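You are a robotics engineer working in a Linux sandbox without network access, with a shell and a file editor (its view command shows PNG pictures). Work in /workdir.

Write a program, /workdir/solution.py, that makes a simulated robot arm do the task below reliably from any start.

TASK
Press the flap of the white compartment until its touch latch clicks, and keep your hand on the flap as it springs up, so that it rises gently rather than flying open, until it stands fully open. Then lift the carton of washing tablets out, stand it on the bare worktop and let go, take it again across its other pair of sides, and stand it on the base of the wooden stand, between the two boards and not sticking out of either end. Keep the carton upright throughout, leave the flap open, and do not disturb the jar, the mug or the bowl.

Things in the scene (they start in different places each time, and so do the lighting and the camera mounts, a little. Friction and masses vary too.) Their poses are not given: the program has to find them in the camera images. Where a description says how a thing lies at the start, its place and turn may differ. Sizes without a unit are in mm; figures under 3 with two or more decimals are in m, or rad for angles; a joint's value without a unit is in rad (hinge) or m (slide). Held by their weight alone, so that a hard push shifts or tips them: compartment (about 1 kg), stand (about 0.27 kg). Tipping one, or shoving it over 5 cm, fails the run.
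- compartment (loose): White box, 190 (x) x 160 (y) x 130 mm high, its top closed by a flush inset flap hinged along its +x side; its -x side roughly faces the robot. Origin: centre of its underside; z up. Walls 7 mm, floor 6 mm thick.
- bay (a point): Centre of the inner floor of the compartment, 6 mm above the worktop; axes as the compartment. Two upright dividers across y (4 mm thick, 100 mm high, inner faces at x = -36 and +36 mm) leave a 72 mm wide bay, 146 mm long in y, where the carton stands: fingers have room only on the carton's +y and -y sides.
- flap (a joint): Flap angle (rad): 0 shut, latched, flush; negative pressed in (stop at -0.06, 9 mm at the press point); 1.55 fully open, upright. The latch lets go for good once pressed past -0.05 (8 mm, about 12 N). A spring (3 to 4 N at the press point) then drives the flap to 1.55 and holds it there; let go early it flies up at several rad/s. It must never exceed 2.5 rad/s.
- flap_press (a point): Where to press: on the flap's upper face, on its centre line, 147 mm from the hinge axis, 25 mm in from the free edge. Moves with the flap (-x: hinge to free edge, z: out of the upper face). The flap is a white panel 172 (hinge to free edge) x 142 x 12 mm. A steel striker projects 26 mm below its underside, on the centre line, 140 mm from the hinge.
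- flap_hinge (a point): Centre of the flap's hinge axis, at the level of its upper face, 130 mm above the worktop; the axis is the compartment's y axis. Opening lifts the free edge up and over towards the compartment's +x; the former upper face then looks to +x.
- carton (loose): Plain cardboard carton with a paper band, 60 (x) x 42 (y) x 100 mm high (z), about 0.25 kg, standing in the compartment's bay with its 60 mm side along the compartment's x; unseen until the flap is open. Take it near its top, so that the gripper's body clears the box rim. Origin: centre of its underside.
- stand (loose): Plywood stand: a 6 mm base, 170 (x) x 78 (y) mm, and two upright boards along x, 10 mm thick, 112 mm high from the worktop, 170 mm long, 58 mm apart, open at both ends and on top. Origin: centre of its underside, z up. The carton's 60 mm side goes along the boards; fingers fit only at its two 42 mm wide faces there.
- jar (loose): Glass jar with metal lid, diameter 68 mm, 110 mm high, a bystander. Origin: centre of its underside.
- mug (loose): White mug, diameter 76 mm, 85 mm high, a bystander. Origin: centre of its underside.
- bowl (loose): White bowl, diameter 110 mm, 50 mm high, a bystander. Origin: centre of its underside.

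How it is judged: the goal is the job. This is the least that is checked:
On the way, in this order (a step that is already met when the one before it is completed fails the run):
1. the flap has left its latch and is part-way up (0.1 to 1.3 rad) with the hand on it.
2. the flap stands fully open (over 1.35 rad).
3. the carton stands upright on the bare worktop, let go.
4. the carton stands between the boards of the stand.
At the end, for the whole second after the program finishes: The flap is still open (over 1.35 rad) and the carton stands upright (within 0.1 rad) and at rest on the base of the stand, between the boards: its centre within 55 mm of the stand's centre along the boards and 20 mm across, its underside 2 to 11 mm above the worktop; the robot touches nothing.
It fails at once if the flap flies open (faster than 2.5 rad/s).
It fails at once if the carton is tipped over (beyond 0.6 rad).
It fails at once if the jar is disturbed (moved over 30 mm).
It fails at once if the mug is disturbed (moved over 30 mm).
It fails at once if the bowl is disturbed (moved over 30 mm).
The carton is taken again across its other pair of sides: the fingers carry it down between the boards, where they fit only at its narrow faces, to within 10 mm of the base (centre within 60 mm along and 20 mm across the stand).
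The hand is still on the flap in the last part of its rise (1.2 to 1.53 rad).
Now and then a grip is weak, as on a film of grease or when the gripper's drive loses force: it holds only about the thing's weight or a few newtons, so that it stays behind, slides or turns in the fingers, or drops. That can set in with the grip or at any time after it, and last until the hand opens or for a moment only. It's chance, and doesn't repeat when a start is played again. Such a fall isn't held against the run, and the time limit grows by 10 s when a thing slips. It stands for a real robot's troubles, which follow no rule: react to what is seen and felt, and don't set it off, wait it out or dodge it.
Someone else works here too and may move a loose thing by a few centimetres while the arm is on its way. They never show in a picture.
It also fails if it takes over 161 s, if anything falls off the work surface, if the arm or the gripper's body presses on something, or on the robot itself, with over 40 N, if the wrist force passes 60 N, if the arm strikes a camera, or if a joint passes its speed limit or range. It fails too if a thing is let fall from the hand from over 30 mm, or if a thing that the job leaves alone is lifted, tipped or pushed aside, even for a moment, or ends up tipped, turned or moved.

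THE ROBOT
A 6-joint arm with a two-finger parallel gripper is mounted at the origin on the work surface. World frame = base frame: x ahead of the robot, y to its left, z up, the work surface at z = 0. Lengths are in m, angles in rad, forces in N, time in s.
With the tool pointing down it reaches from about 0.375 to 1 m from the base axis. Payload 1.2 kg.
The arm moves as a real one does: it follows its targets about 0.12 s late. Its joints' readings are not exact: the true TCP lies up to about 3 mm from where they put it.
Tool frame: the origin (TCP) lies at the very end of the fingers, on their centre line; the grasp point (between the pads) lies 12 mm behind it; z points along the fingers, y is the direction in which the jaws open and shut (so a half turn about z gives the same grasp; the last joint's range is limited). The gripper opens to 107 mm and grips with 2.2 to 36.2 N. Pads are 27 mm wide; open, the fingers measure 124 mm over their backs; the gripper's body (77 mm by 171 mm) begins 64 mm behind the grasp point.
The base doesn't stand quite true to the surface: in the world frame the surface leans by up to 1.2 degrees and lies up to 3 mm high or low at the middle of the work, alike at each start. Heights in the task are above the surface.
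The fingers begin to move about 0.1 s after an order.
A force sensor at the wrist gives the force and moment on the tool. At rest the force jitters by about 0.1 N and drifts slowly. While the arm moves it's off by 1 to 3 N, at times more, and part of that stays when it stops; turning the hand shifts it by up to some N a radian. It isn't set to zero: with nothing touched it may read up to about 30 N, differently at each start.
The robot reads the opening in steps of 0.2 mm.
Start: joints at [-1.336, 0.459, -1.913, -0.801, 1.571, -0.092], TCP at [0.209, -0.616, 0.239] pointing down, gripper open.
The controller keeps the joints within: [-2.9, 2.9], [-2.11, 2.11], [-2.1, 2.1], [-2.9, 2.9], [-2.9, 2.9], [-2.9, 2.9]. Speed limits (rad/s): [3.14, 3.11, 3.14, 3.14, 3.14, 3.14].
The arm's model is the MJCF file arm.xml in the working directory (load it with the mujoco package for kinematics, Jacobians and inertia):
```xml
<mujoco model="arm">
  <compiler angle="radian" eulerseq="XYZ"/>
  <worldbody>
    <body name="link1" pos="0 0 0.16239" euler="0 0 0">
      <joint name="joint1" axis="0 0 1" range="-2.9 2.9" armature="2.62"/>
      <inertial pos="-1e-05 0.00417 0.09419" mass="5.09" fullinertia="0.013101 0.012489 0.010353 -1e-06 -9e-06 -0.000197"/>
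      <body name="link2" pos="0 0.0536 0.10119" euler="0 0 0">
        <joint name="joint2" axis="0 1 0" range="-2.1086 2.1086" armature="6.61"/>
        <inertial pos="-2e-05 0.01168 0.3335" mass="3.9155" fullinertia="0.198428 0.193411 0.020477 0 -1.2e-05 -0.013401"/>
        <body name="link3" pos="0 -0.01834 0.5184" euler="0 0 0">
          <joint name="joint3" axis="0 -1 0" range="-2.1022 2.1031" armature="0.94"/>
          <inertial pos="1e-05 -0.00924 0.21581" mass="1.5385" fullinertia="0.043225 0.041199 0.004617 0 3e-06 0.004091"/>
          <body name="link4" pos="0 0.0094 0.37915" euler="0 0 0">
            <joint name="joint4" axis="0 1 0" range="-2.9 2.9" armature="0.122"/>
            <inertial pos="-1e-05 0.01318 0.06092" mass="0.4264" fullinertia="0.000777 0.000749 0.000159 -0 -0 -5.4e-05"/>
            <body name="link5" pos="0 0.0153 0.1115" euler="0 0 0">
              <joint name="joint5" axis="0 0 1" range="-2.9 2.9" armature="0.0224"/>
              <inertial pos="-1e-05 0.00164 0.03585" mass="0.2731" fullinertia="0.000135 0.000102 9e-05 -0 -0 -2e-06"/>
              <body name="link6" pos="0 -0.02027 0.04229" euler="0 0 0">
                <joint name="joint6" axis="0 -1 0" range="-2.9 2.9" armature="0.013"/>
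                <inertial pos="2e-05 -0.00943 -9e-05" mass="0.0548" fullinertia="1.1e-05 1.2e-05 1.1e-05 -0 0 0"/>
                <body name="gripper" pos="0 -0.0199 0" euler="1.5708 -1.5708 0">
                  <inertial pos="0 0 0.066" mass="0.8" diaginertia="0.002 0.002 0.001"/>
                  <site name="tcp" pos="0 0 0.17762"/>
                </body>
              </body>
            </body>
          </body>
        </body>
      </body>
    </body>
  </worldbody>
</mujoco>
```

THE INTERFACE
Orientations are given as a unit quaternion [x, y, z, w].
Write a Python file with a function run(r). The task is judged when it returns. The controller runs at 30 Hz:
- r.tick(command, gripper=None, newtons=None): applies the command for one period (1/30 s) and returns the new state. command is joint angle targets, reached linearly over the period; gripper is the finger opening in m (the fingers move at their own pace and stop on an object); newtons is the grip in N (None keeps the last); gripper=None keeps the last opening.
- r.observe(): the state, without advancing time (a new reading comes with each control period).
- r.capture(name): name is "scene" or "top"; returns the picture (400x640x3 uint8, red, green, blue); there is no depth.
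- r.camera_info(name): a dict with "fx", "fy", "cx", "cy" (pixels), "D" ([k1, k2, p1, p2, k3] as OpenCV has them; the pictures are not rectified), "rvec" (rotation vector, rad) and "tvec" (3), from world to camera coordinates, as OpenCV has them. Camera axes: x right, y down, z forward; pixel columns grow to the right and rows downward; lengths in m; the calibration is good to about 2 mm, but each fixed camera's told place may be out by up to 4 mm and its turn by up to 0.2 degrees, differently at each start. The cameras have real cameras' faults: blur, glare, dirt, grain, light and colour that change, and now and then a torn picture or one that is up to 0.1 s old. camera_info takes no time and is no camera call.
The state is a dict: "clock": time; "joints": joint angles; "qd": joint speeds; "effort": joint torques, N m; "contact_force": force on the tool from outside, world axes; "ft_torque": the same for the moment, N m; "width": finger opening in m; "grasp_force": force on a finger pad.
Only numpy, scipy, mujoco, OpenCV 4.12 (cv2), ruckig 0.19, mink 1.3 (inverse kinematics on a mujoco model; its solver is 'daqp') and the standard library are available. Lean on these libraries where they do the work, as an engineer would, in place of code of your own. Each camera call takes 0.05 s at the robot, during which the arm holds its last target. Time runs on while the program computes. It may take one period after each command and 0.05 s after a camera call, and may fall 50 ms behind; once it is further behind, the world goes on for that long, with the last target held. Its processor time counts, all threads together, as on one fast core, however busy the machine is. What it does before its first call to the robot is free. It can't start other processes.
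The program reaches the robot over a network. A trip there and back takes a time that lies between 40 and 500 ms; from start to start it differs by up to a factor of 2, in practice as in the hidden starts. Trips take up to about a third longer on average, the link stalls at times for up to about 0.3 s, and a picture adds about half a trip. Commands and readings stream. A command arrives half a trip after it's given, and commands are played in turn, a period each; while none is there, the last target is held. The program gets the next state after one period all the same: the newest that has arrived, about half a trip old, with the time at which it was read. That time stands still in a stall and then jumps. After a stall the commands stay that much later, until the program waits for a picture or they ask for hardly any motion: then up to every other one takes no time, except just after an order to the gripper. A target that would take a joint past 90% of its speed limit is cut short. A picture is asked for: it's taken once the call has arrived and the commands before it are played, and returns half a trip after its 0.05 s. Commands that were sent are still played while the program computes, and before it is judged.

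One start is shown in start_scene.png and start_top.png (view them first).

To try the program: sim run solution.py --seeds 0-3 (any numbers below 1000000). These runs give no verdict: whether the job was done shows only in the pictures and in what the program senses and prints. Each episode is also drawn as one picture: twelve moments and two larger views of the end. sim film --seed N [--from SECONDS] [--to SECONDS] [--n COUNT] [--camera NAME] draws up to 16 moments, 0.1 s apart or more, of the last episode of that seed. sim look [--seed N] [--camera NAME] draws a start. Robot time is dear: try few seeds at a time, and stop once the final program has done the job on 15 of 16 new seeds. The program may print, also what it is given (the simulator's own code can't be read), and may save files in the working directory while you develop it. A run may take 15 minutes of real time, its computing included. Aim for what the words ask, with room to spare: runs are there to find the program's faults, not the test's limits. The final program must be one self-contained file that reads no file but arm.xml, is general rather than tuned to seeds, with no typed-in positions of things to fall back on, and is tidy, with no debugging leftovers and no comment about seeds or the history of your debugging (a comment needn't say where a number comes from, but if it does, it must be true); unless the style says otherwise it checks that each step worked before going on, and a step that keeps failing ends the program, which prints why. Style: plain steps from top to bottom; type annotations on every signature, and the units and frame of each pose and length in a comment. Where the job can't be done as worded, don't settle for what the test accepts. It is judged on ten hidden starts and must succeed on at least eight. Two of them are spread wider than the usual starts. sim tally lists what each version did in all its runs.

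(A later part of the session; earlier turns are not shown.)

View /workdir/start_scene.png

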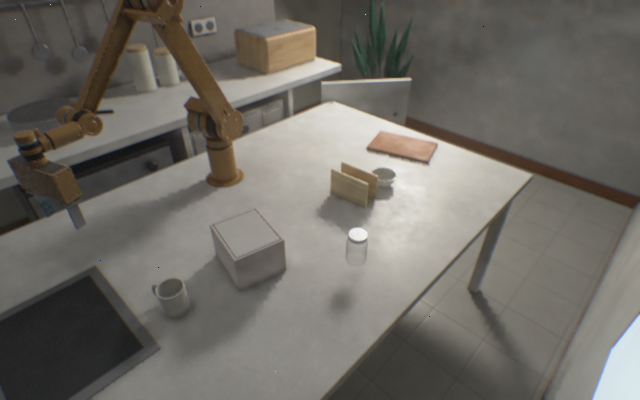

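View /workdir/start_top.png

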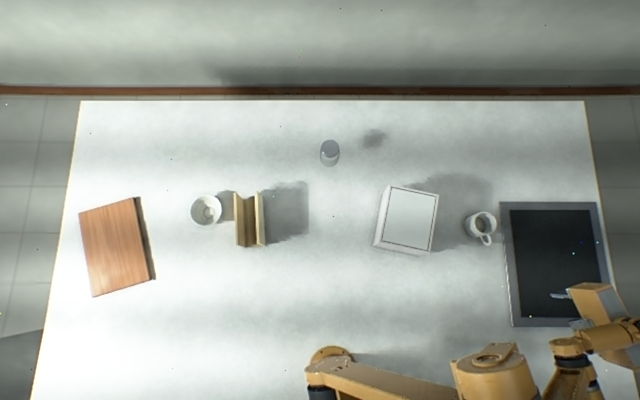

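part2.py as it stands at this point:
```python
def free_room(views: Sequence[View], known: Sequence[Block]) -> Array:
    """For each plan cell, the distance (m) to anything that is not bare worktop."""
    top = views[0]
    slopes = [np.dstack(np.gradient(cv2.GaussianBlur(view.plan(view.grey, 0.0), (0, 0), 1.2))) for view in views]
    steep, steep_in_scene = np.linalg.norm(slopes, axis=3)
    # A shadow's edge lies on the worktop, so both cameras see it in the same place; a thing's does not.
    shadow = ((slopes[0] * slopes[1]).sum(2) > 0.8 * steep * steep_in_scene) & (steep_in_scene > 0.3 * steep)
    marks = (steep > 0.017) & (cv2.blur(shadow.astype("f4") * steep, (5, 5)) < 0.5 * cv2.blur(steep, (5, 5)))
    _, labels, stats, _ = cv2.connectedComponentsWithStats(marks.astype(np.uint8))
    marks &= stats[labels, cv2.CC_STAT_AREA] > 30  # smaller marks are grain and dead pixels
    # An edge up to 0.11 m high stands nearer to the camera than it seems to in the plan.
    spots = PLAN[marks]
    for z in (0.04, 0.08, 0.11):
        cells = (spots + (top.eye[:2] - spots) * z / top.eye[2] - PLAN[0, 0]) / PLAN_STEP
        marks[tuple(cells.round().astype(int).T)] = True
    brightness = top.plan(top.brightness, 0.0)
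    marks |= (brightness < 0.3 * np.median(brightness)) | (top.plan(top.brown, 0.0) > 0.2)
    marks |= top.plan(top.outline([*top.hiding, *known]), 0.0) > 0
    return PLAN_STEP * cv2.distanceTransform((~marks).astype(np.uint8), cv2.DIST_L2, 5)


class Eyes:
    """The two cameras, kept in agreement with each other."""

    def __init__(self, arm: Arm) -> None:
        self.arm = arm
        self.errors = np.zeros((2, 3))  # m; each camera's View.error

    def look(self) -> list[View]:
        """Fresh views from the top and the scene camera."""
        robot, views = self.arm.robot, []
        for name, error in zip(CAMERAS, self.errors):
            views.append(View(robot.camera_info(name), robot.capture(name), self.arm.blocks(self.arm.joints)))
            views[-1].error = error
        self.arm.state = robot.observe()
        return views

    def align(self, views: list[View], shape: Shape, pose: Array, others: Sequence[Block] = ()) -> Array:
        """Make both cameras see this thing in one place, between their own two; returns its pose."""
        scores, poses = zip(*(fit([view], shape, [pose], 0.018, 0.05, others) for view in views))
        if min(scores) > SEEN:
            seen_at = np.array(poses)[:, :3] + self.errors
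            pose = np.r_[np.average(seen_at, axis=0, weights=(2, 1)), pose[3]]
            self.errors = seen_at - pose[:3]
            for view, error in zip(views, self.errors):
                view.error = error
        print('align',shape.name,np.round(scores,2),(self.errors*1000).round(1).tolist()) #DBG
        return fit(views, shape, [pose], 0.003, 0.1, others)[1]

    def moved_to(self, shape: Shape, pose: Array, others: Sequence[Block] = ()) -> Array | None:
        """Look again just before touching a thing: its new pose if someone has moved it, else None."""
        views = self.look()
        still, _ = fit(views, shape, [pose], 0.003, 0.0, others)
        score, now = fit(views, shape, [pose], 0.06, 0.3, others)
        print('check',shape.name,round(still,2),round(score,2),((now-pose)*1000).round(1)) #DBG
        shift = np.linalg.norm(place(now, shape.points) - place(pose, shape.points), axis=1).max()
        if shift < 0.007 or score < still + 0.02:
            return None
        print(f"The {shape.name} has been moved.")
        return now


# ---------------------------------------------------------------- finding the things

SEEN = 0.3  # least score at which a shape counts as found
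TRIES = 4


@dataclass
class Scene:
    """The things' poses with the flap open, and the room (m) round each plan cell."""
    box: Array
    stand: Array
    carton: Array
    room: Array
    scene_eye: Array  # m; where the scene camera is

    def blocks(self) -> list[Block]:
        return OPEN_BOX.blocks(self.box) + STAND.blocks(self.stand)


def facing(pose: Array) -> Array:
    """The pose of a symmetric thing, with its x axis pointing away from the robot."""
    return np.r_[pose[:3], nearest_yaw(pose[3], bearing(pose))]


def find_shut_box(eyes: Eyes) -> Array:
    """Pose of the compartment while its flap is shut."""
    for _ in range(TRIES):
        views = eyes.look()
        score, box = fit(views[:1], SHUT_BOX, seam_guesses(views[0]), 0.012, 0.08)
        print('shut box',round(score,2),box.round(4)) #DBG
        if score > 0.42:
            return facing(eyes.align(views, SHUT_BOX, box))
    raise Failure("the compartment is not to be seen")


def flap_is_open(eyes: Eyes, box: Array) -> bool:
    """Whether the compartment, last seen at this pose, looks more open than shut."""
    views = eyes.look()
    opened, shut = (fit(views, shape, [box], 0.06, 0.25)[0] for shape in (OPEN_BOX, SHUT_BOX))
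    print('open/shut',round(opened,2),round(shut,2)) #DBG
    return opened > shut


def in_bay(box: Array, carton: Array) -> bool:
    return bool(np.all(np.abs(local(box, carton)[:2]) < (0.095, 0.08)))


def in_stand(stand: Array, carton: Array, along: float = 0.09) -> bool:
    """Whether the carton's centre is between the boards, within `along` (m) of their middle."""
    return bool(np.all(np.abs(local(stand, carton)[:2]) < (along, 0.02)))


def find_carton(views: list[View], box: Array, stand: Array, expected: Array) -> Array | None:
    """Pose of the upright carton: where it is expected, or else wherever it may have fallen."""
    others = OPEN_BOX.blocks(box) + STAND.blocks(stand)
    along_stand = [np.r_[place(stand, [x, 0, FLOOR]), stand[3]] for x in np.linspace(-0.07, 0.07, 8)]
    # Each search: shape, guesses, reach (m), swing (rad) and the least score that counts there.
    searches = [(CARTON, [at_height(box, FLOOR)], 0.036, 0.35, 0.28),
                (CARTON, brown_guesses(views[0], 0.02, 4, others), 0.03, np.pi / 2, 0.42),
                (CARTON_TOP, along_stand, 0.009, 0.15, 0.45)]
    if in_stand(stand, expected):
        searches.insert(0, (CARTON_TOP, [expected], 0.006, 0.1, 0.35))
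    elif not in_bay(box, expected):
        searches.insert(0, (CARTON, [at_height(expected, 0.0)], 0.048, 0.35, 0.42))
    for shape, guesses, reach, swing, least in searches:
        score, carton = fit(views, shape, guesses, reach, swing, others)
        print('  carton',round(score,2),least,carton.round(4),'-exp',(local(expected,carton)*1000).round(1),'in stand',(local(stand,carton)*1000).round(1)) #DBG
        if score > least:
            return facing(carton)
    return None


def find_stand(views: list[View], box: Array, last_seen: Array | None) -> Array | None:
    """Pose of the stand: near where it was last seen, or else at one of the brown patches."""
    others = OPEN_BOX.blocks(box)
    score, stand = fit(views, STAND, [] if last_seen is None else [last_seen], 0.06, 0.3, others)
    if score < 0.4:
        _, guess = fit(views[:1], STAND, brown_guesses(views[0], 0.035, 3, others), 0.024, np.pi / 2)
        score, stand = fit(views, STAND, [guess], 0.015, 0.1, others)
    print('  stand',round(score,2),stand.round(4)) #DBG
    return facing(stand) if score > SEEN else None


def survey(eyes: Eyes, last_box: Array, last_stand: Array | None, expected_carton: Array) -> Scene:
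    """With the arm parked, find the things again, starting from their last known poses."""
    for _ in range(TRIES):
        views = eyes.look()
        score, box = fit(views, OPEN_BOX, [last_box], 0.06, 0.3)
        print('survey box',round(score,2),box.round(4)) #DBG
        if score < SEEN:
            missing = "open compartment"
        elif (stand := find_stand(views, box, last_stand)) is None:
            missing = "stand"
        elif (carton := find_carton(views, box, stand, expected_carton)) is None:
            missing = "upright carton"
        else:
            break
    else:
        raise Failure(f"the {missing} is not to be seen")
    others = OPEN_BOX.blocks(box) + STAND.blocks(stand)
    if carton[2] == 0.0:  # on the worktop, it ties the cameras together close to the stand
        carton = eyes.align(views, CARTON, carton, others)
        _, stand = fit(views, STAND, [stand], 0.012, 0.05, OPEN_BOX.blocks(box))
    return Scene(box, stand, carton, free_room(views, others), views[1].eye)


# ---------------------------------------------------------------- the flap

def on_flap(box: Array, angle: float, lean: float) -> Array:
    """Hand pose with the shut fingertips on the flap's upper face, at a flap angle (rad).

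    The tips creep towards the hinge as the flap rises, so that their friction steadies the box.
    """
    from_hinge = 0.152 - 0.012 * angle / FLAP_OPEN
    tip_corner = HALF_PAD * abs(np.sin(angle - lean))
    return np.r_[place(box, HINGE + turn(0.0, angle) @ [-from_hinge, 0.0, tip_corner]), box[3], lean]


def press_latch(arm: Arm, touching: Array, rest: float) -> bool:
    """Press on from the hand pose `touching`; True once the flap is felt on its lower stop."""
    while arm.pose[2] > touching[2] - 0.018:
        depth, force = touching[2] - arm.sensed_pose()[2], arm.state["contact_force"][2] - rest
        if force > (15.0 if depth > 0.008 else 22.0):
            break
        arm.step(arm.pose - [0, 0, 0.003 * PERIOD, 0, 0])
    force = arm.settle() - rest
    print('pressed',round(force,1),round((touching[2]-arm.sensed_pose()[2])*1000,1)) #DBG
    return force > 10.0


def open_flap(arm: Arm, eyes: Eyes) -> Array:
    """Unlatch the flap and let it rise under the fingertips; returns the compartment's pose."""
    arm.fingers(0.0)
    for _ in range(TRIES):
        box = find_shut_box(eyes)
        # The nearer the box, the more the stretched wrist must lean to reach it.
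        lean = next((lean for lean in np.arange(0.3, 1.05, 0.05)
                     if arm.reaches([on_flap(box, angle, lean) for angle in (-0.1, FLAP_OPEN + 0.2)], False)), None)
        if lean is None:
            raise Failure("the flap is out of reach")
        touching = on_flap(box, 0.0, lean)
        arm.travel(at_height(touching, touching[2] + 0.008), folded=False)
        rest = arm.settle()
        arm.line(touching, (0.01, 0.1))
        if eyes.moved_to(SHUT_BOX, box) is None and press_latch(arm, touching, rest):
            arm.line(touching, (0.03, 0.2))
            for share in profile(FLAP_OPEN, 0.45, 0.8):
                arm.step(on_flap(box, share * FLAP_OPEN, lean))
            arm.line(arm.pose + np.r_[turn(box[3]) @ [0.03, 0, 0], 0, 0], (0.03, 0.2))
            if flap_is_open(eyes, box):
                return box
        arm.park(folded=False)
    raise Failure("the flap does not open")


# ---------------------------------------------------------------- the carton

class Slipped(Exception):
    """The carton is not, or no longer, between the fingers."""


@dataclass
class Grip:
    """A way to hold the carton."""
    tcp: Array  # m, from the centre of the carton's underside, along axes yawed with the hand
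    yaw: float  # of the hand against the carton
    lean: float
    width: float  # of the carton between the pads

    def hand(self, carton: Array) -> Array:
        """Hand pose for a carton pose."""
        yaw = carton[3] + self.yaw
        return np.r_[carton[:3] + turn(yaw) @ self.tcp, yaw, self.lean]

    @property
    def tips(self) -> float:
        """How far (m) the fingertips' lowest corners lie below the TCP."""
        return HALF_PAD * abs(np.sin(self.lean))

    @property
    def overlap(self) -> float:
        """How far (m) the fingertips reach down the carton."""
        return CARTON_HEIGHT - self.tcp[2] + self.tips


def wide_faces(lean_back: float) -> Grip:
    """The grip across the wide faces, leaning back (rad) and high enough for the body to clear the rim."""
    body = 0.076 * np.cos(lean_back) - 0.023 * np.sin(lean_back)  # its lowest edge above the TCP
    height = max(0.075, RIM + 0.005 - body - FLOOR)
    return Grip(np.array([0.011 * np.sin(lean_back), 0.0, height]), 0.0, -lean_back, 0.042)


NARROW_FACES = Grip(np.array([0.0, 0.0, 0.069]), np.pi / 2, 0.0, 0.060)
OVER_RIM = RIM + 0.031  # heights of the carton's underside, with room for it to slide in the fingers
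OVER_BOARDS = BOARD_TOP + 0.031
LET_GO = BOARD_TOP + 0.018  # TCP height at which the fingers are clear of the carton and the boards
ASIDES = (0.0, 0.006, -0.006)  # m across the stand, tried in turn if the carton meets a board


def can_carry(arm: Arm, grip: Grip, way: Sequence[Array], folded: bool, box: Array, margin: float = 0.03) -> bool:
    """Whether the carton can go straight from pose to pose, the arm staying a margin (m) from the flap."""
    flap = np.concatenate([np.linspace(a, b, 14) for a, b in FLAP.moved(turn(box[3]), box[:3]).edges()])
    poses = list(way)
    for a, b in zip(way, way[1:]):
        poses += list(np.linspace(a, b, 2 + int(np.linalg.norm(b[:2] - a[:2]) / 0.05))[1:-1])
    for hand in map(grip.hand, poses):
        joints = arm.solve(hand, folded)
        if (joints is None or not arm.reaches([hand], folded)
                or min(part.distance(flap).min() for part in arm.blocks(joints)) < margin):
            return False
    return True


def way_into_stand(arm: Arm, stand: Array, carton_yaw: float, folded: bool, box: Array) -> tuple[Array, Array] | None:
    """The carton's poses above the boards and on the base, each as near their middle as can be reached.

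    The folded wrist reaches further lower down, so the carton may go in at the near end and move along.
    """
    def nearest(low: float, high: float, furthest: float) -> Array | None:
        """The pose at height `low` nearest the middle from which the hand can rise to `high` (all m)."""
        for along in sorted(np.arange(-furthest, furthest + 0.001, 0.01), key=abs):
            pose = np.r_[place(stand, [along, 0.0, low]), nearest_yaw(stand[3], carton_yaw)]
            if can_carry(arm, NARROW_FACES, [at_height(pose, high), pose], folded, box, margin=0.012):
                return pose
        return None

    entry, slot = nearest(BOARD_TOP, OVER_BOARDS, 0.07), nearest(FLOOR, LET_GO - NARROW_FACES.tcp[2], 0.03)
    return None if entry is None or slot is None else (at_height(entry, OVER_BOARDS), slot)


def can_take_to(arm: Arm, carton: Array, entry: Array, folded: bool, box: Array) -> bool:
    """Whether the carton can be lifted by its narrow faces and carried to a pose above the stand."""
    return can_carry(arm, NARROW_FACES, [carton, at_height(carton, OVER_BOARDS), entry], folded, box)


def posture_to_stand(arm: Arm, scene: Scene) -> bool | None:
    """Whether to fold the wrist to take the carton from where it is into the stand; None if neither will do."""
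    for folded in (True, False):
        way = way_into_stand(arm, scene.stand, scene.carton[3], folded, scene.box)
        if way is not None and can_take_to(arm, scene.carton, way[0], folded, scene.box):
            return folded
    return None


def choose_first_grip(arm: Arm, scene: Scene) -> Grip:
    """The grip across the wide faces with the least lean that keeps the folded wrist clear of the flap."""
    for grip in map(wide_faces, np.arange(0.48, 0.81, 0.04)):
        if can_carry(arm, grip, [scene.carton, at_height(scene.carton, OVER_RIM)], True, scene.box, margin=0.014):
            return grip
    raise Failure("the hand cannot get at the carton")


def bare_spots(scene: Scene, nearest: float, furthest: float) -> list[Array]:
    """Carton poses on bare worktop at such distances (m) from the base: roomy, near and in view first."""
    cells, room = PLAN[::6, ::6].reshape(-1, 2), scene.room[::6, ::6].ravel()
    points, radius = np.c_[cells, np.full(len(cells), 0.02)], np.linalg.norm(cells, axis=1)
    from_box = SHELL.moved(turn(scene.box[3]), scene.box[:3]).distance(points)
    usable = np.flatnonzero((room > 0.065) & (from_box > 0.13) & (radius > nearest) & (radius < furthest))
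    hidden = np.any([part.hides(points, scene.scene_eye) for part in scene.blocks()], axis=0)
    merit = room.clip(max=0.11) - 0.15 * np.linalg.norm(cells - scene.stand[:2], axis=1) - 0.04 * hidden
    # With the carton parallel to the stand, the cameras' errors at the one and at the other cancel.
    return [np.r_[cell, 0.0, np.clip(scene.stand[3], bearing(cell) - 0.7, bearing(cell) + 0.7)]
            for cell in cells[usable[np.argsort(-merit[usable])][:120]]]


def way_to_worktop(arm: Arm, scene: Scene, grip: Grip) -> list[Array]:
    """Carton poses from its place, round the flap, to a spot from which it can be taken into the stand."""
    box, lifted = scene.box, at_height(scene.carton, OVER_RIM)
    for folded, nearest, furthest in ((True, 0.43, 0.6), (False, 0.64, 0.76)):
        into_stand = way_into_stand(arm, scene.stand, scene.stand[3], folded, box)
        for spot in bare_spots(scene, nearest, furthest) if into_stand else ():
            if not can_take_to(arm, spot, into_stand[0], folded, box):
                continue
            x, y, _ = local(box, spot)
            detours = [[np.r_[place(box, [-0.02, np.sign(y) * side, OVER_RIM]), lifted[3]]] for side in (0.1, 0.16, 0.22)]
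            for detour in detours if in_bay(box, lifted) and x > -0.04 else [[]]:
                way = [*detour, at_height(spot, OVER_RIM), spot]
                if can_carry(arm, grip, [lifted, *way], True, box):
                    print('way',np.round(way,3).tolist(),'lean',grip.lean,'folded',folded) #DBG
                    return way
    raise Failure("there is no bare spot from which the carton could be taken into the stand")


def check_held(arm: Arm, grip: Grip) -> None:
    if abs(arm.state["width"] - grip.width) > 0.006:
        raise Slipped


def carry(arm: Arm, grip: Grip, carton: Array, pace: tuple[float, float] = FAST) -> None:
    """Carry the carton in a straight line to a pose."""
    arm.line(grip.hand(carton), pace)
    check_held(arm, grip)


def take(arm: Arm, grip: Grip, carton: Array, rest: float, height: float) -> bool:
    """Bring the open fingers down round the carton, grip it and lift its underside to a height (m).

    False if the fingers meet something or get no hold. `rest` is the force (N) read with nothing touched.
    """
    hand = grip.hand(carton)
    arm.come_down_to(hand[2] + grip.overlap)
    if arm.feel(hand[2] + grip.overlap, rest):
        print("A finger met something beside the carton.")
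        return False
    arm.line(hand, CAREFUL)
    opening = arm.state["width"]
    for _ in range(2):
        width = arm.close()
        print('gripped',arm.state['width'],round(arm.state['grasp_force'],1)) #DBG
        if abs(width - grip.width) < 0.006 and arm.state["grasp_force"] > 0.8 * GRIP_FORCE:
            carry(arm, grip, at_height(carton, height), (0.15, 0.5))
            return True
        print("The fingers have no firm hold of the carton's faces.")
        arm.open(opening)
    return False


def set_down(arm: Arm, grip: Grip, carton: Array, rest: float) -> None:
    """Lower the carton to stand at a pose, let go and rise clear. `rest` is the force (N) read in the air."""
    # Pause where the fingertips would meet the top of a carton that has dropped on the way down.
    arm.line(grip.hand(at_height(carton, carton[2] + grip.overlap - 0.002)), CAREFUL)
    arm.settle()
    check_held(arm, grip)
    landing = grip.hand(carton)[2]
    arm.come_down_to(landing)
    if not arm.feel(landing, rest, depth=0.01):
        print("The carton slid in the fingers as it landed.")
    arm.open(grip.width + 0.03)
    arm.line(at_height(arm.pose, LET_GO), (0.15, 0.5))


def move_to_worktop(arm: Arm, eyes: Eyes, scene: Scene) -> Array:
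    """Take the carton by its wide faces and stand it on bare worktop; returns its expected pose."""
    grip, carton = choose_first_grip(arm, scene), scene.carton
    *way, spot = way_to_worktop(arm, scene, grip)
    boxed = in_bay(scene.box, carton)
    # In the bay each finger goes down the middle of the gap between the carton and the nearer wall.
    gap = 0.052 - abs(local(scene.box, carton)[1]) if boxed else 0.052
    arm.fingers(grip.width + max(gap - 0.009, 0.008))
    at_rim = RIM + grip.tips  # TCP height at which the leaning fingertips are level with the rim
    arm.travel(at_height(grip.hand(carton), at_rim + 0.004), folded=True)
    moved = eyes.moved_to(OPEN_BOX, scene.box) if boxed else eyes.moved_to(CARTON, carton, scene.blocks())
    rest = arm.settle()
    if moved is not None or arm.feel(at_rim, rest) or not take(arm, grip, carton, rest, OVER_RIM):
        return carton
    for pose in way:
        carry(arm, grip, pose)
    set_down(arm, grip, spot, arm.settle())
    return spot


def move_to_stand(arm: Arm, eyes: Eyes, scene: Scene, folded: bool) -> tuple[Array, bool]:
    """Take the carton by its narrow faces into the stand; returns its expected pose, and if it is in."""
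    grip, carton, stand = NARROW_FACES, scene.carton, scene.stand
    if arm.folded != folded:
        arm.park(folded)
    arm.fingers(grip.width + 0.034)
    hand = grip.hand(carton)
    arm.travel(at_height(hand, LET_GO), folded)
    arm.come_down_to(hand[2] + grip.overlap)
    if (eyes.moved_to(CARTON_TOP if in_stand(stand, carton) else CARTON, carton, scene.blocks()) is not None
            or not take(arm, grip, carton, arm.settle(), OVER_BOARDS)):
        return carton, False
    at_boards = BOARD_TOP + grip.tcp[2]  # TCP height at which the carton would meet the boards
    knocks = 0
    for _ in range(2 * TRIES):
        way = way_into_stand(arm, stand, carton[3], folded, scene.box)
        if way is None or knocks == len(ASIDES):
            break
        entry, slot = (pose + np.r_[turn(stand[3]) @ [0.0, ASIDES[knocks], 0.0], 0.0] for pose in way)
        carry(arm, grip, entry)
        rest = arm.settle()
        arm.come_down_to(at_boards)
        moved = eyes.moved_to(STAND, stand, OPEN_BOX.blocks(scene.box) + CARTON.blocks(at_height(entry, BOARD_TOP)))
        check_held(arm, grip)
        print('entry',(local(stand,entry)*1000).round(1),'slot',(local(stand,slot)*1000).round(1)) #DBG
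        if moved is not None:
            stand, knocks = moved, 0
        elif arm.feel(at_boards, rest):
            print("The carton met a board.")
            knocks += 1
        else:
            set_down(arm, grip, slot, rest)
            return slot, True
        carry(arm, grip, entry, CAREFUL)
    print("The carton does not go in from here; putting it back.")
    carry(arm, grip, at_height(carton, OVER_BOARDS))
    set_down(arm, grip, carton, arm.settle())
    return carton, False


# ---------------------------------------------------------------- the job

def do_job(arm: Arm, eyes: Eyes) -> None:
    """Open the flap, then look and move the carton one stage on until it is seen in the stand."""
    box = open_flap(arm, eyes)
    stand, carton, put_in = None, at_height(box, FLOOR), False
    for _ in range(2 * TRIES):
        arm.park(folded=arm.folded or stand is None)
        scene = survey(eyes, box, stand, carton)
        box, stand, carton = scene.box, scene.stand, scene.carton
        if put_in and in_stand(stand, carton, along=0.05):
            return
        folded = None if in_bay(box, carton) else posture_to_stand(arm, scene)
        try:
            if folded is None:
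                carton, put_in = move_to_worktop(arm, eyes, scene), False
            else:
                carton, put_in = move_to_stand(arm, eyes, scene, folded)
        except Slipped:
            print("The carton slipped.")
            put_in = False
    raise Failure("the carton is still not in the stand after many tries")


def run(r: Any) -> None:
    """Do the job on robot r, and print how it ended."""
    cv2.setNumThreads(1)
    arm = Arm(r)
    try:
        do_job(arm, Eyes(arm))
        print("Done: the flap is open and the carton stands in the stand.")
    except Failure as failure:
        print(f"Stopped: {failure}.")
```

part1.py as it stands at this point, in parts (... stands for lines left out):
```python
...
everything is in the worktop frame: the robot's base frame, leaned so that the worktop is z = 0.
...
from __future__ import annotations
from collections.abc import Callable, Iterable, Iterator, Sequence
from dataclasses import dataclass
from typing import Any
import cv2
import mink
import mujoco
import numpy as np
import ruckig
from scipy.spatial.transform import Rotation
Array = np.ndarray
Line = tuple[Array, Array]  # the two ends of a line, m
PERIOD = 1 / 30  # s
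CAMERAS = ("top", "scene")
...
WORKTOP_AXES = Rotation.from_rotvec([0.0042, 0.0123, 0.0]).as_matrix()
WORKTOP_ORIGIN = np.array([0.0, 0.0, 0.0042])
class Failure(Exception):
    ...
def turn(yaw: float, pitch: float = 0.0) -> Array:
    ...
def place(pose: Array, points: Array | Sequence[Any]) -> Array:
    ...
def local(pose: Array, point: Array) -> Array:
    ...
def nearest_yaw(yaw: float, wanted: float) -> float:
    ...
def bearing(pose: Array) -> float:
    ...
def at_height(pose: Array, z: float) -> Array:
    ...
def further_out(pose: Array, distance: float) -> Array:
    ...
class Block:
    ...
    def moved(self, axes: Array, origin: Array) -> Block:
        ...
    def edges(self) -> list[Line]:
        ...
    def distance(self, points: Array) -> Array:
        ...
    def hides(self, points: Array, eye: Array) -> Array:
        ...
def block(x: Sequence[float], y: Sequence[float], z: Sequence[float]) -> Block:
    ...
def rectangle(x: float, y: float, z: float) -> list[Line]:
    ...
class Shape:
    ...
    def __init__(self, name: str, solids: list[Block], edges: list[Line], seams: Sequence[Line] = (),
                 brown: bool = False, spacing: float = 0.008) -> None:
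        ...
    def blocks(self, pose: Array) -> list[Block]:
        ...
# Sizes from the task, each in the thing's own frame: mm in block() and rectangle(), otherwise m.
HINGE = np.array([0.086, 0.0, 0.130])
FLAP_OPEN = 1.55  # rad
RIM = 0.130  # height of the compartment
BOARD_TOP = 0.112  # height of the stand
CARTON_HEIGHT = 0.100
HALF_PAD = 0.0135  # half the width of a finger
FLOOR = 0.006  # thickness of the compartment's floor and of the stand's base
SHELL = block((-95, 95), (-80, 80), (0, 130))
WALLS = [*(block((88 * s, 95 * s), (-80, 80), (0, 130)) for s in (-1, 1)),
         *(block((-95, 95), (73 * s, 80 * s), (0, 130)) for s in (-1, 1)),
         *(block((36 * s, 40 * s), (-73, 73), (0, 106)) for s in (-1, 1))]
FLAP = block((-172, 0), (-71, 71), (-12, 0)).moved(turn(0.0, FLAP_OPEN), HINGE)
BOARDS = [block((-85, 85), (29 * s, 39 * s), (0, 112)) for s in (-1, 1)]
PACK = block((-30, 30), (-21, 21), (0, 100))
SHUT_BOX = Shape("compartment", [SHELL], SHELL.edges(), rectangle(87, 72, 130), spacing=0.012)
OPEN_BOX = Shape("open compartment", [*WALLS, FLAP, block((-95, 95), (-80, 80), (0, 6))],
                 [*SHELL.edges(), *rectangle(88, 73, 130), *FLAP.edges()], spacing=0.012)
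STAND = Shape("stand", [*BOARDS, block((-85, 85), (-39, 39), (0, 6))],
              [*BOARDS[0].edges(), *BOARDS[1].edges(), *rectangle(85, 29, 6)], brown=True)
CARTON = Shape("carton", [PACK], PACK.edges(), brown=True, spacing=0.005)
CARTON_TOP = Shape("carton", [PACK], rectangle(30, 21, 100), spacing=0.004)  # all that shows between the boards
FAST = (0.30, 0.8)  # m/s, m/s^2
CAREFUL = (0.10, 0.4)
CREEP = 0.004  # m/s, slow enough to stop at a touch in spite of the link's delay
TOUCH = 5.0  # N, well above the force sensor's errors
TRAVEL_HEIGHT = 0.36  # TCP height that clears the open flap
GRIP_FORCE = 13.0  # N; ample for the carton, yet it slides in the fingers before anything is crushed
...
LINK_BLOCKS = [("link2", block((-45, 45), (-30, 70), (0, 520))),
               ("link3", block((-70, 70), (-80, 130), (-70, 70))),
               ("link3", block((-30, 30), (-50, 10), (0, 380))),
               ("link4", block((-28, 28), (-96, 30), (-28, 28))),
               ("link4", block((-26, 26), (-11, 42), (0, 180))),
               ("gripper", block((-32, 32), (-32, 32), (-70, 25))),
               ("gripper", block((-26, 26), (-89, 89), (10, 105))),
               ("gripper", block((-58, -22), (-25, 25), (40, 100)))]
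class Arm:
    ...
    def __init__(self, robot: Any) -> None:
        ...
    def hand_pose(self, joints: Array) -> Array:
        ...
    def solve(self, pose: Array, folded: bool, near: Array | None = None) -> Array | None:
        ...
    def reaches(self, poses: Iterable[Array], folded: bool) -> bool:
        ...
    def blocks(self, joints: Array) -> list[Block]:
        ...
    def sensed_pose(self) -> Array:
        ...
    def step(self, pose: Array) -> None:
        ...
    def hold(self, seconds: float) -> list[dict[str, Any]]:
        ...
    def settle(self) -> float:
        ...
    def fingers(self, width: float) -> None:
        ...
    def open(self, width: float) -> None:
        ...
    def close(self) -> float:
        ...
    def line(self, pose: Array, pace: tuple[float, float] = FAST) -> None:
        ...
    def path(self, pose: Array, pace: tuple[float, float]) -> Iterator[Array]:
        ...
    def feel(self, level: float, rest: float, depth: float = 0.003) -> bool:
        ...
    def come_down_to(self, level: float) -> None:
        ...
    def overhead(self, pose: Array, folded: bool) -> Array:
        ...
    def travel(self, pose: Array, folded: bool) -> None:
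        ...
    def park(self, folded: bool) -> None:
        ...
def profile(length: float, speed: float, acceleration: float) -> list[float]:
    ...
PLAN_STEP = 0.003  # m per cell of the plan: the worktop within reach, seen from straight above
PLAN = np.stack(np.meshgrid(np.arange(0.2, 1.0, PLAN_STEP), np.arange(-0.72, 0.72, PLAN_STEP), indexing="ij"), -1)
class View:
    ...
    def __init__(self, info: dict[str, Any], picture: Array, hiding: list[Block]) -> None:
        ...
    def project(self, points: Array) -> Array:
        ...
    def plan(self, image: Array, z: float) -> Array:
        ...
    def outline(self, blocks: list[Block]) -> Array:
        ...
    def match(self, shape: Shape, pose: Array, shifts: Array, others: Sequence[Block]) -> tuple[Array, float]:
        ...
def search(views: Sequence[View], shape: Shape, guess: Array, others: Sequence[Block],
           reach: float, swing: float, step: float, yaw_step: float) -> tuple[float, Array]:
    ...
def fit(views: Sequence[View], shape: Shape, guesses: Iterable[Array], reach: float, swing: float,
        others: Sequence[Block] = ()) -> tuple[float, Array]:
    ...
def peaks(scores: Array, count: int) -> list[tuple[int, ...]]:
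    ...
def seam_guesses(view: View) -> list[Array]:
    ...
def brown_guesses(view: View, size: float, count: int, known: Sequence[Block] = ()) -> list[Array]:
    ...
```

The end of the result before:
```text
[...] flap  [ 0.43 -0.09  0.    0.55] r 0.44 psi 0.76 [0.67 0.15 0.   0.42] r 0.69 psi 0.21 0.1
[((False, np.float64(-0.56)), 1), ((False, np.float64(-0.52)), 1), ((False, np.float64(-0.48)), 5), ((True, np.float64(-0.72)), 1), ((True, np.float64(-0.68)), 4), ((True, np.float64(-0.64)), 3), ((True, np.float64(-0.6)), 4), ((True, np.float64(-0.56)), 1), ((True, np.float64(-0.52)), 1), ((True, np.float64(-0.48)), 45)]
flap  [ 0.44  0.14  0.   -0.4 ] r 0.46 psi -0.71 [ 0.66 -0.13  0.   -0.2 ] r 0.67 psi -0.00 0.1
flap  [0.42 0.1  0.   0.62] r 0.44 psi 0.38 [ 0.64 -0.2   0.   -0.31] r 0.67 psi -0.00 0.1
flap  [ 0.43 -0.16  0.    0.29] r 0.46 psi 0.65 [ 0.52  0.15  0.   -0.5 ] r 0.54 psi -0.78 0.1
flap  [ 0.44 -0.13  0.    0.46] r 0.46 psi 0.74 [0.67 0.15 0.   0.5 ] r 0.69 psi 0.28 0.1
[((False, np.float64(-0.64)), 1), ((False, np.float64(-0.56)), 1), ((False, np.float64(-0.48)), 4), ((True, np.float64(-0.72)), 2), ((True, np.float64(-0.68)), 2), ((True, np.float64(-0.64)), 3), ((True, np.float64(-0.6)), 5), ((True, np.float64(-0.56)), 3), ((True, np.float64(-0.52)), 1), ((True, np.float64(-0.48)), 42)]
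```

```bash
cd /workdir; python - <<'E'
s=open('part2.py').read()
a=s.index("def on_flap");b=s.index("def press_latch")
s=s[:a]+'''def on_flap(box: Array, angle: float, attitude: tuple[float, float]) -> Array:
    """Hand pose with the shut fingertips on the flap's upper face, for a flap angle and a hand yaw and lean (rad).

    The tips creep towards the hinge as the flap rises, so that their friction steadies the box.
    """
    from_hinge = 0.152 - 0.012 * angle / FLAP_OPEN  # m
    normal = turn(box[3], angle)[:, 2]
    tip_corner = np.abs(normal @ turn(*attitude))[:2] @ [HALF_PAD, FINGER]  # m, along the normal
    return np.r_[place(box, HINGE + turn(0.0, angle) @ [-from_hinge, 0.0, tip_corner]), attitude]


def flap_attitude(arm: Arm, box: Array) -> tuple[float, float]:
    """Hand yaw and lean (rad) that reach the flap's whole swing: the nearer the box, the more lean it takes."""
    for twist, most_lean in ((0.0, 0.8), (0.25, 0.9), (0.5, 1.1)):
        yaw = np.clip(bearing(box), box[3] - twist, box[3] + twist)
        for lean in np.arange(0.3, most_lean + 0.01, 0.05):
            if arm.reaches([on_flap(box, angle, (yaw, lean)) for angle in (-0.1, FLAP_OPEN + 0.2)], folded=False):
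                return yaw, lean
    raise Failure("the flap is out of reach")


'''+s[b:]
a=s.index("        # The nearer the box");b=s.index("        touching = on_flap")
s=s[:a]+"        attitude = flap_attitude(arm, box)\n"+s[b:]
s=s.replace("on_flap(box, 0.0, lean)","on_flap(box, 0.0, attitude)").replace("share * FLAP_OPEN, lean)","share * FLAP_OPEN, attitude)")
s=s.replace('''            detours = [[np.r_[place(box, [-0.02, np.sign(y) * side, OVER_RIM]), lifted[3]]] for side in (0.1, 0.16, 0.22)]
''','''            detours = [[np.r_[place(box, [back, np.sign(y) * side, OVER_RIM]), lifted[3]]]
                       for back, side in ((-0.02, 0.1), (-0.02, 0.16), (-0.02, 0.22), (0.0, 0.07))]
''')
open('part2.py','w').write(s)
s=open('part1.py').read()
s=s.replace("FLOOR = 0.006 ","FINGER = 0.0085  # thickness of a finger\nFLOOR = 0.006 ")
open('part1.py','w').write(s)
s=open('k4.py').read()
import re
s=re.sub(r"lean=next.*","lean=flap_attitude(A,box)",s)
open('k4.py','w').write(s)
E
for i in 1 2 3; do OMP_NUM_THREADS=1 python k4.py $i > k$i.txt 2>&1 & done; wait; cat k1.txt k2.txt k3.txt | grep -v '^\['
cat part1.py part2.py wrap.py > dev.py; time sim run dev.py --seeds 4,11,15,17-21 > out3.txt; cat > show.sh <<'E'
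cut -c1-200 $1 | grep -v 'feel.* F -\?0\.' | grep -v 'drawn\|printed:\|survey box 0.[456]\|  stand 0.[456]\|gripped 0.0[456][0-9]* 1[23]\|open/shut 0.[456]. 0.[23]'
E
sh show.sh out3.txt
```

```text
way there is no bare spot from which the carton could be taken into the stand [ 0.46  0.1   0.   -0.61] r 0.47 psi -0.81 [ 0.69 -0.27  0.    0.45] r 0.74 psi 0.83 6.2
warn [ 0.5  -0.14  0.    0.64] [ 0.65  0.22  0.   -0.24] 0.025 2.41 0.3
warn [ 0.44  0.14  0.   -0.4 ] [ 0.66 -0.13  0.   -0.2 ] 0.018 1.99 12.0
way there is no bare spot from which the carton could be taken into the stand [ 0.44  0.13  0.   -0.65] r 0.46 psi -0.93 [ 0.56 -0.26  0.    0.03] r 0.62 psi 0.47 28.6
way there is no bare spot from which the carton could be taken into the stand [ 0.44  0.17  0.   -0.47] r 0.47 psi -0.83 [ 0.56 -0.2   0.   -0.34] r 0.59 psi 0.01 22.1
seed 4: ran (99.13 s, 2.48 s of it while the program computed)
  peaks (forces smoothed over 0.04 s; joint_speed as a share of its limit): {'wrist_N': 27.2, 'joint_speed': 0.63}
    key a1e0ec89
    [0.0] shut box 0.67 [ 0.5095  0.235   0.     -0.002 ]
    [0.0] align compartment [0.67 0.36] [[1.0, -1.2, 0.0], [-2.0, 2.3, 0.0]]
    [8.7] check compartment 0.44 0.44 [-0.5  0.   0.   8.8]
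    [16.5] pressed 26.3 11.1
    [30.3]   carton 0.52 0.28 [ 0.506   0.2457  0.006  -0.002 ] -exp [-2.5  9.5  0. ] in stand [-248.   420.6    6. ]
    [30.3] way [[0.488, 0.135, 0.161, -0.002], [0.56, -0.018, 0.161, -0.227], [0.56, -0.018, 0.0, -0.227]] lean -0.56 folded True
    [36.1] check open compartment 0.54 0.54 [0. 1. 0. 0.]
    [57.2] feel 76.8 at -0.6 F 24.3
    [62.6]   carton 0.55 0.42 [ 0.56   -0.0185  0.     -0.2548] -exp [ 0.1 -0.5  0. ] in stand [-138.7  173.8    0. ]
    [62.6] align carton [0.52 0.57] [[1.0, -2.0, 0.0], [-2.0, 4.0, 0.0]]
    [68.8] check carton 0.54 0.54 [-0.5  0.5  0.   0. ]
    [79.5] check stand 0.54 0.54 [-3.   2.5  0.  -9.8]
    [79.5] entry [-50.   0. 143.] slot [-10.  -0.   6.]
    [89.7] feel 75.0 at -0.3 F 16.4
    [95.2]   carton 0.52 0.35 [ 0.6378 -0.2197  0.006  -0.2091] -exp [-4.9 -3.2  0. ] in stand [-12.8  -3.1   6. ]
    [95.2] Done: the flap is open and the carton stands in the stand.
seed 11: ran (94.27 s, 2.84 s of it while the program computed)
  peaks (forces smoothed over 0.04 s; joint_speed as a share of its limit): {'wrist_N': 25.86, 'joint_speed': 0.63}
    key 6e353efa
    [0.0] shut box 0.53 [ 0.524   0.177   0.     -0.5933]
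    [0.0] align compartment [0.53 0.39] [[-0.7, 1.5, 0.0], [1.3, -3.0, 0.0]]
    [8.1] check compartment 0.42 0.42 [ 2.  -1.5  0.  -8.8]
    [15.5] pressed 24.9 11.0
    [21.7] open/shut 0.5 0.34
    [28.7]   carton 0.52 0.28 [ 0.5267  0.172   0.006  -0.583 ] -exp [ 3.6 -1.8  0. ] in stand [-173.9  361.7    6. ]
    [28.7] way [[0.453, 0.102, 0.161, -0.583], [0.38, -0.27, 0.161, -0.257], [0.38, -0.27, 0.0, -0.257]] lean -0.6800000000000002 folded True
    [34.5] check open compartment 0.49 0.49 [-1.  2.  0.  0.]
    [55.8] feel 84.4 at -1.7 F 20.5
    [60.4]   carton 0.57 0.42 [ 0.3755 -0.2675  0.     -0.2845] -exp [-5.   1.3  0. ] in stand [-208.5 -101.8    0. ]
    [60.4] align carton [0.52 0.62] [[0.0, 0.3, 0.0], [0.0, -0.7, 0.0]]
    [66.1] check carton 0.61 0.61 [ -1.    0.5   0.  -27.8]
    [76.4] check stand 0.5 0.5 [-1.5  1.5  0.   9.8]
    [76.4] entry [-10.  -0. 143.] slot [0. 0. 6.]
    [85.8] feel 75.0 at -0.3 F 15.3
    [91.2]   carton 0.64 0.35 [ 0.599  -0.2275  0.006  -0.2289] -exp [-5.  -4.4  0. ] in stand [-3.6 -5.7  6. ]
    [91.2] Done: the flap is open and the carton stands in the stand.
seed 15: ran (100.12 s, 2.6 s of it while the program computed)
  peaks (forces smoothed over 0.04 s; joint_speed as a share of its limit): {'wrist_N': 25.26, 'joint_speed': 0.63}
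    key 91b0680b
    [0.0] shut box 0.68 [ 0.5055  0.293   0.     -0.422 ]
    [0.0] align compartment [0.68 0.27] [[0.0, 0.0, 0.0], [0.0, 0.0, 0.0]]
    [8.8] check compartment 0.42 0.42 [1.  0.  0.  8.8]
    [16.5] pressed 23.7 10.8
    [30.2]   carton 0.53 0.28 [ 0.513   0.298   0.006  -0.3942] -exp [5.  7.2 0. ] in stand [-43.9 579.5   6. ]
    [30.2] way [[0.448, 0.209, 0.161, -0.394], [0.488, -0.09, 0.161, -0.122], [0.488, -0.09, 0.0, -0.122]] lean -0.6400000000000001 folded True
    [36.4] check open compartment 0.51 0.51 [1.  0.5 0.  8.8]
    [58.1] feel 81.8 at -0.8 F 23.9
    [63.4]   carton 0.59 0.42 [ 0.4875 -0.088   0.     -0.1498] -exp [-0.7  1.9  0. ] in stand [-22.2 193.2   0. ]
    [63.4] align carton [0.55 0.61] [[-1.0, 0.0, 0.0], [2.0, 0.0, 0.0]]
    [69.3] check carton 0.6 0.6 [0. 0. 0. 0.]
    [80.4] check stand 0.54 0.54 [-2.   1.5  0.  -9.8]
    [80.4] entry [  0.   0. 143.] slot [0. 0. 6.]
    [90.8] feel 75.0 at -0.3 F 21.7
    [96.2]   carton 0.53 0.35 [ 0.485  -0.2825  0.006  -0.0942] -exp [-1.1  0.4  0. ] in stand [-1.1  0.9  6. ]
    [96.2] Done: the flap is open and the carton stands in the stand.
seed 17: ran (99.97 s, 3.21 s of it while the program computed)
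  peaks (forces smoothed over 0.04 s; joint_speed as a share of its limit): {'wrist_N': 24.61, 'joint_speed': 0.63}
    key 6783d13c
    [0.0] shut box 0.68 [0.531  0.3315 0.     0.1955]
    [0.0] align compartment [0.68 0.31] [[-2.2, 1.5, 0.0], [4.3, -3.0, 0.0]]
    [8.9] check compartment 0.42 0.42 [0.  0.  0.  8.8]
    [17.0] pressed 23.6 10.7
    [30.8]   carton 0.52 0.28 [0.5307 0.326  0.006  0.1955] -exp [-3.2 -3.4  0. ] in stand [112.6 517.5   6. ]
    [30.8] way [[0.506, -0.018, 0.161, 0.069], [0.506, -0.018, 0.0, 0.069]] lean -0.52 folded True
    [37.1] check open compartment 0.47 0.47 [0.  1.5 0.  8.8]
    [57.8] feel 75.0 at -1.2 F 20.4
    [63.1]   carton 0.55 0.42 [ 0.5065 -0.0175  0.      0.0689] -exp [0.5 0.5 0. ] in stand [ 64.8 176.5   0. ]
    [63.1] align carton [0.52 0.56] [[-1.8, 1.7, 0.0], [3.7, -3.3, 0.0]]
    [69.4] check carton 0.6 0.6 [  0.5   0.    0.  -27.8]
    [80.3] check stand 0.53 0.53 [-1.5  2.   0.  -9.8]
    [80.3] entry [  0.   0. 143.] slot [0. 0. 6.]
    [90.7] feel 75.0 at 0.0 F 25.6
    [96.1]   carton 0.57 0.35 [ 0.452  -0.201   0.006   0.1245] -exp [-3.2 -2.8  0. ] in stand [-2.2 -3.4  6. ]
    [96.1] Done: the flap is open and the carton stands in the stand.
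seed 18: ran (97.15 s, 2.6 s of it while the program computed)
  peaks (forces smoothed over 0.04 s; joint_speed as a share of its limit): {'wrist_N': 22.24, 'joint_speed': 0.63}; upsets: ['stand was moved 35 mm at 50.0 s']
    key caeb01bc
    [0.0] shut box 0.68 [ 0.5905 -0.251   0.      0.1004]
    [0.0] align compartment [0.68 0.46] [[-1.8, 0.2, 0.0], [3.7, -0.3, 0.0]]
    [7.8] check compartment 0.55 0.55 [0. 0. 0. 0.]
    [15.3] pressed 20.8 10.3
    [28.3]   carton 0.55 0.28 [ 0.5898 -0.2552  0.006   0.1004] -exp [-2.9 -3.7  0. ] in stand [  44.9 -590.7    6. ]
    [28.3] way [[0.563, -0.155, 0.161, 0.1], [0.56, 0.162, 0.161, 0.029], [0.56, 0.162, 0.0, 0.029]] lean -0.48 folded True
    [33.3] check open compartment 0.52 0.52 [0. 0. 0. 0.]
    [54.5] feel 75.0 at -1.0 F 18.3
    [60.1]   carton 0.55 0.42 [0.561  0.1615 0.     0.0565] -exp [ 1.  -0.5  0. ] in stand [  -3.8 -189.     0. ]
    [60.1] align carton [0.54 0.55] [[-1.8, -0.2, 0.0], [3.7, 0.3, 0.0]]
    [66.7] check carton 0.55 0.55 [-0.5  0.5  0.   0. ]
    [77.6] check stand 0.5 0.5 [-0.5 -0.5  0.   0. ]
    [77.6] entry [-30.   0. 143.] slot [0. 0. 6.]
    [87.6] feel 75.0 at -0.2 F 15.7
    [93.7]   carton 0.61 0.35 [0.5595 0.352  0.006  0.0287] -exp [2.  0.9 0. ] in stand [2.  1.4 6. ]
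    [93.7] Done: the flap is open and the carton stands in the stand.
seed 19: ran (99.69 s, 2.41 s of it while the program computed)
  peaks (forces smoothed over 0.04 s; joint_speed as a share of its limit): {'wrist_N': 28.22, 'joint_speed': 0.63}
    key efb20d9f
    [0.0] shut box 0.7 [ 0.436  -0.292   0.     -0.1308]
    [0.0] align compartment [0.7  0.46] [[2.2, 1.0, 0.0], [-4.3, -2.0, 0.0]]
    [7.9] check compartment 0.51 0.51 [-1.5  0.5  0.   0. ]
    [15.8] pressed 27.0 11.2
    [28.8]   carton 0.51 0.28 [ 0.4383 -0.282   0.006  -0.0752] -exp [ 3.5 11.6  0. ] in stand [-133.5 -581.4    6. ]
    [28.8] way [[0.344, 0.36, 0.161, 0.108], [0.344, 0.36, 0.0, 0.108]] lean -0.48 folded True
    [34.1] check open compartment 0.58 0.58 [ -1.    1.    0.  -17.5]
    [55.9] feel 75.0 at -1.0 F 18.5
    [62.0]   carton 0.57 0.42 [0.3425 0.357  0.     0.0803] -exp [-1.8 -2.8  0. ] in stand [-211.9   58.6    0. ]
    [62.0] align carton [0.55 0.59] [[2.7, -0.5, 0.0], [-5.3, 1.0, 0.0]]
    [68.9] check carton 0.63 0.63 [-0.5  1.   0.  55.6]
    [79.8] check stand 0.47 0.47 [ 1.  -2.   0.   9.8]
    [79.8] entry [  0.   0. 143.] slot [0. 0. 6.]
    [90.0] feel 75.0 at -0.3 F 17.9
    [96.1]   carton 0.57 0.35 [ 0.5525  0.3045  0.006  -0.0087] -exp [-2.5  2.5  0. ] in stand [-2.4  3.6  6. ]
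    [96.1] Done: the flap is open and the carton stands in the stand.
seed 20: ran (107.56 s, 3.91 s of it while the program computed)
  peaks (forces smoothed over 0.04 s; joint_speed as a share of its limit): {'wrist_N': 25.59, 'joint_speed': 0.63}; upsets: ['stand was moved 26 mm at 73.8 s']
    key 70684383
    [0.0] shut box 0.67 [ 0.4485 -0.2895  0.     -0.302 ]
    [0.0] align compartment [0.67 0.46] [[-1.0, -0.5, 0.0], [2.0, 1.0, 0.0]]
    [7.6] check compartment 0.54 0.54 [-0.5  0.   0.  -8.8]
    [14.8] pressed 24.8 10.8
    [27.5]   carton 0.57 0.28 [ 0.4475 -0.283   0.006  -0.3298] -exp [-3.7  5.1  0. ] in stand [-299.6 -482.4    6. ]
    [27.5] way [[0.2, -0.396, 0.161, -0.403], [0.2, -0.396, 0.0, -0.403]] lean -0.48 folded True
    [32.9] check open compartment 0.57 0.57 [-1.  1.  0.  0.]
    [52.7] feel 75.0 at -0.7 F 20.5
    [57.4]   carton 0.66 0.42 [ 0.2025 -0.397   0.     -0.3476] -exp [2.7 0.1 0. ] in stand [-568.  -509.7    0. ]
    [57.4] align carton [0.61 0.71] [[-1.0, -1.0, 0.0], [2.0, 2.0, 0.0]]
    [63.7] check carton 0.68 0.68 [0. 0. 0. 0.]
    [76.0] check stand 0.43 0.53 [-17.5   8.5   0.    0. ]
    [76.0] The stand has been moved.
    [76.0] entry [  0.   0. 143.] slot [0. 0. 6.]
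    [81.0] check stand 0.53 0.53 [ 0.5 -0.5  0.   9.8]
    [81.0] entry [  0.   0. 143.] slot [0. 0. 6.]
    [85.5] feel 181.0 at -1.3 F 10.8
    [85.8] The carton met a board.
    [88.6] check stand 0.52 0.53 [ 3.   0.   0.  78.4]
    [88.6] entry [  0.   6. 143.] slot [0. 6. 6.]
    [98.3] feel 75.0 at -0.5 F 15.4
    [104.2]   carton 0.6 0.35 [0.551  0.2826 0.006  0.289 ] -exp [-0.9 -3.9  0. ] in stand [-1.1 -5.8  6. ]
    [104.2] Done: the flap is open and the carton stands in the stand.
seed 21: ran (92.54 s, 3.09 s of it while the program computed)
  peaks (forces smoothed over 0.04 s; joint_speed as a share of its limit): {'wrist_N': 26.92, 'joint_speed': 0.63}
    key aa06e600
    [0.0] shut box 0.63 [ 0.545   0.17    0.     -0.5157]
    [0.0] align compartment [0.63 0.4 ] [[2.3, -0.2, 0.0], [-4.7, 0.3, 0.0]]
    [8.1] check compartment 0.43 0.43 [0.5 0.  0.  0. ]
    [15.3] pressed 25.7 10.9
    [28.4]   carton 0.56 0.28 [ 0.5422  0.1642  0.006  -0.4499] -exp [ 2.5 -5.5  0. ] in stand [-156.4  387.1    6. ]
    [28.4] way [[0.474, 0.094, 0.161, -0.45], [0.362, -0.306, 0.161, -0.279], [0.362, -0.306, 0.0, -0.279]] lean -0.6800000000000002 folded True
    [34.3] check open compartment 0.46 0.46 [1.  0.5 0.  8.8]
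    [54.8] feel 84.4 at -1.1 F 19.4
    [59.3]   carton 0.56 0.42 [ 0.3605 -0.305   0.     -0.3343] -exp [-1.7  0.5  0. ] in stand [-201.9 -114.     0. ]
    [59.3] align carton [0.57 0.55] [[1.8, -0.3, 0.0], [-3.7, 0.7, 0.0]]
    [64.8] check carton 0.53 0.53 [  0.    0.5   0.  -27.8]
    [74.9] check stand 0.46 0.46 [ 2.  -1.5  0.   0. ]
    [74.9] entry [  0.   0. 143.] slot [0. 0. 6.]
    [84.0] feel 75.0 at -0.3 F 14.9
    [89.3]   carton 0.56 0.35 [ 0.584  -0.2505  0.006  -0.2787] -exp [0. 0. 0.] in stand [-0.1  0.5  6. ]
    [89.3] Done: the flap is open and the carton stands in the stand.
8 run

real	5m24.657s
user	0m0.065s
sys	0m0.017s
```

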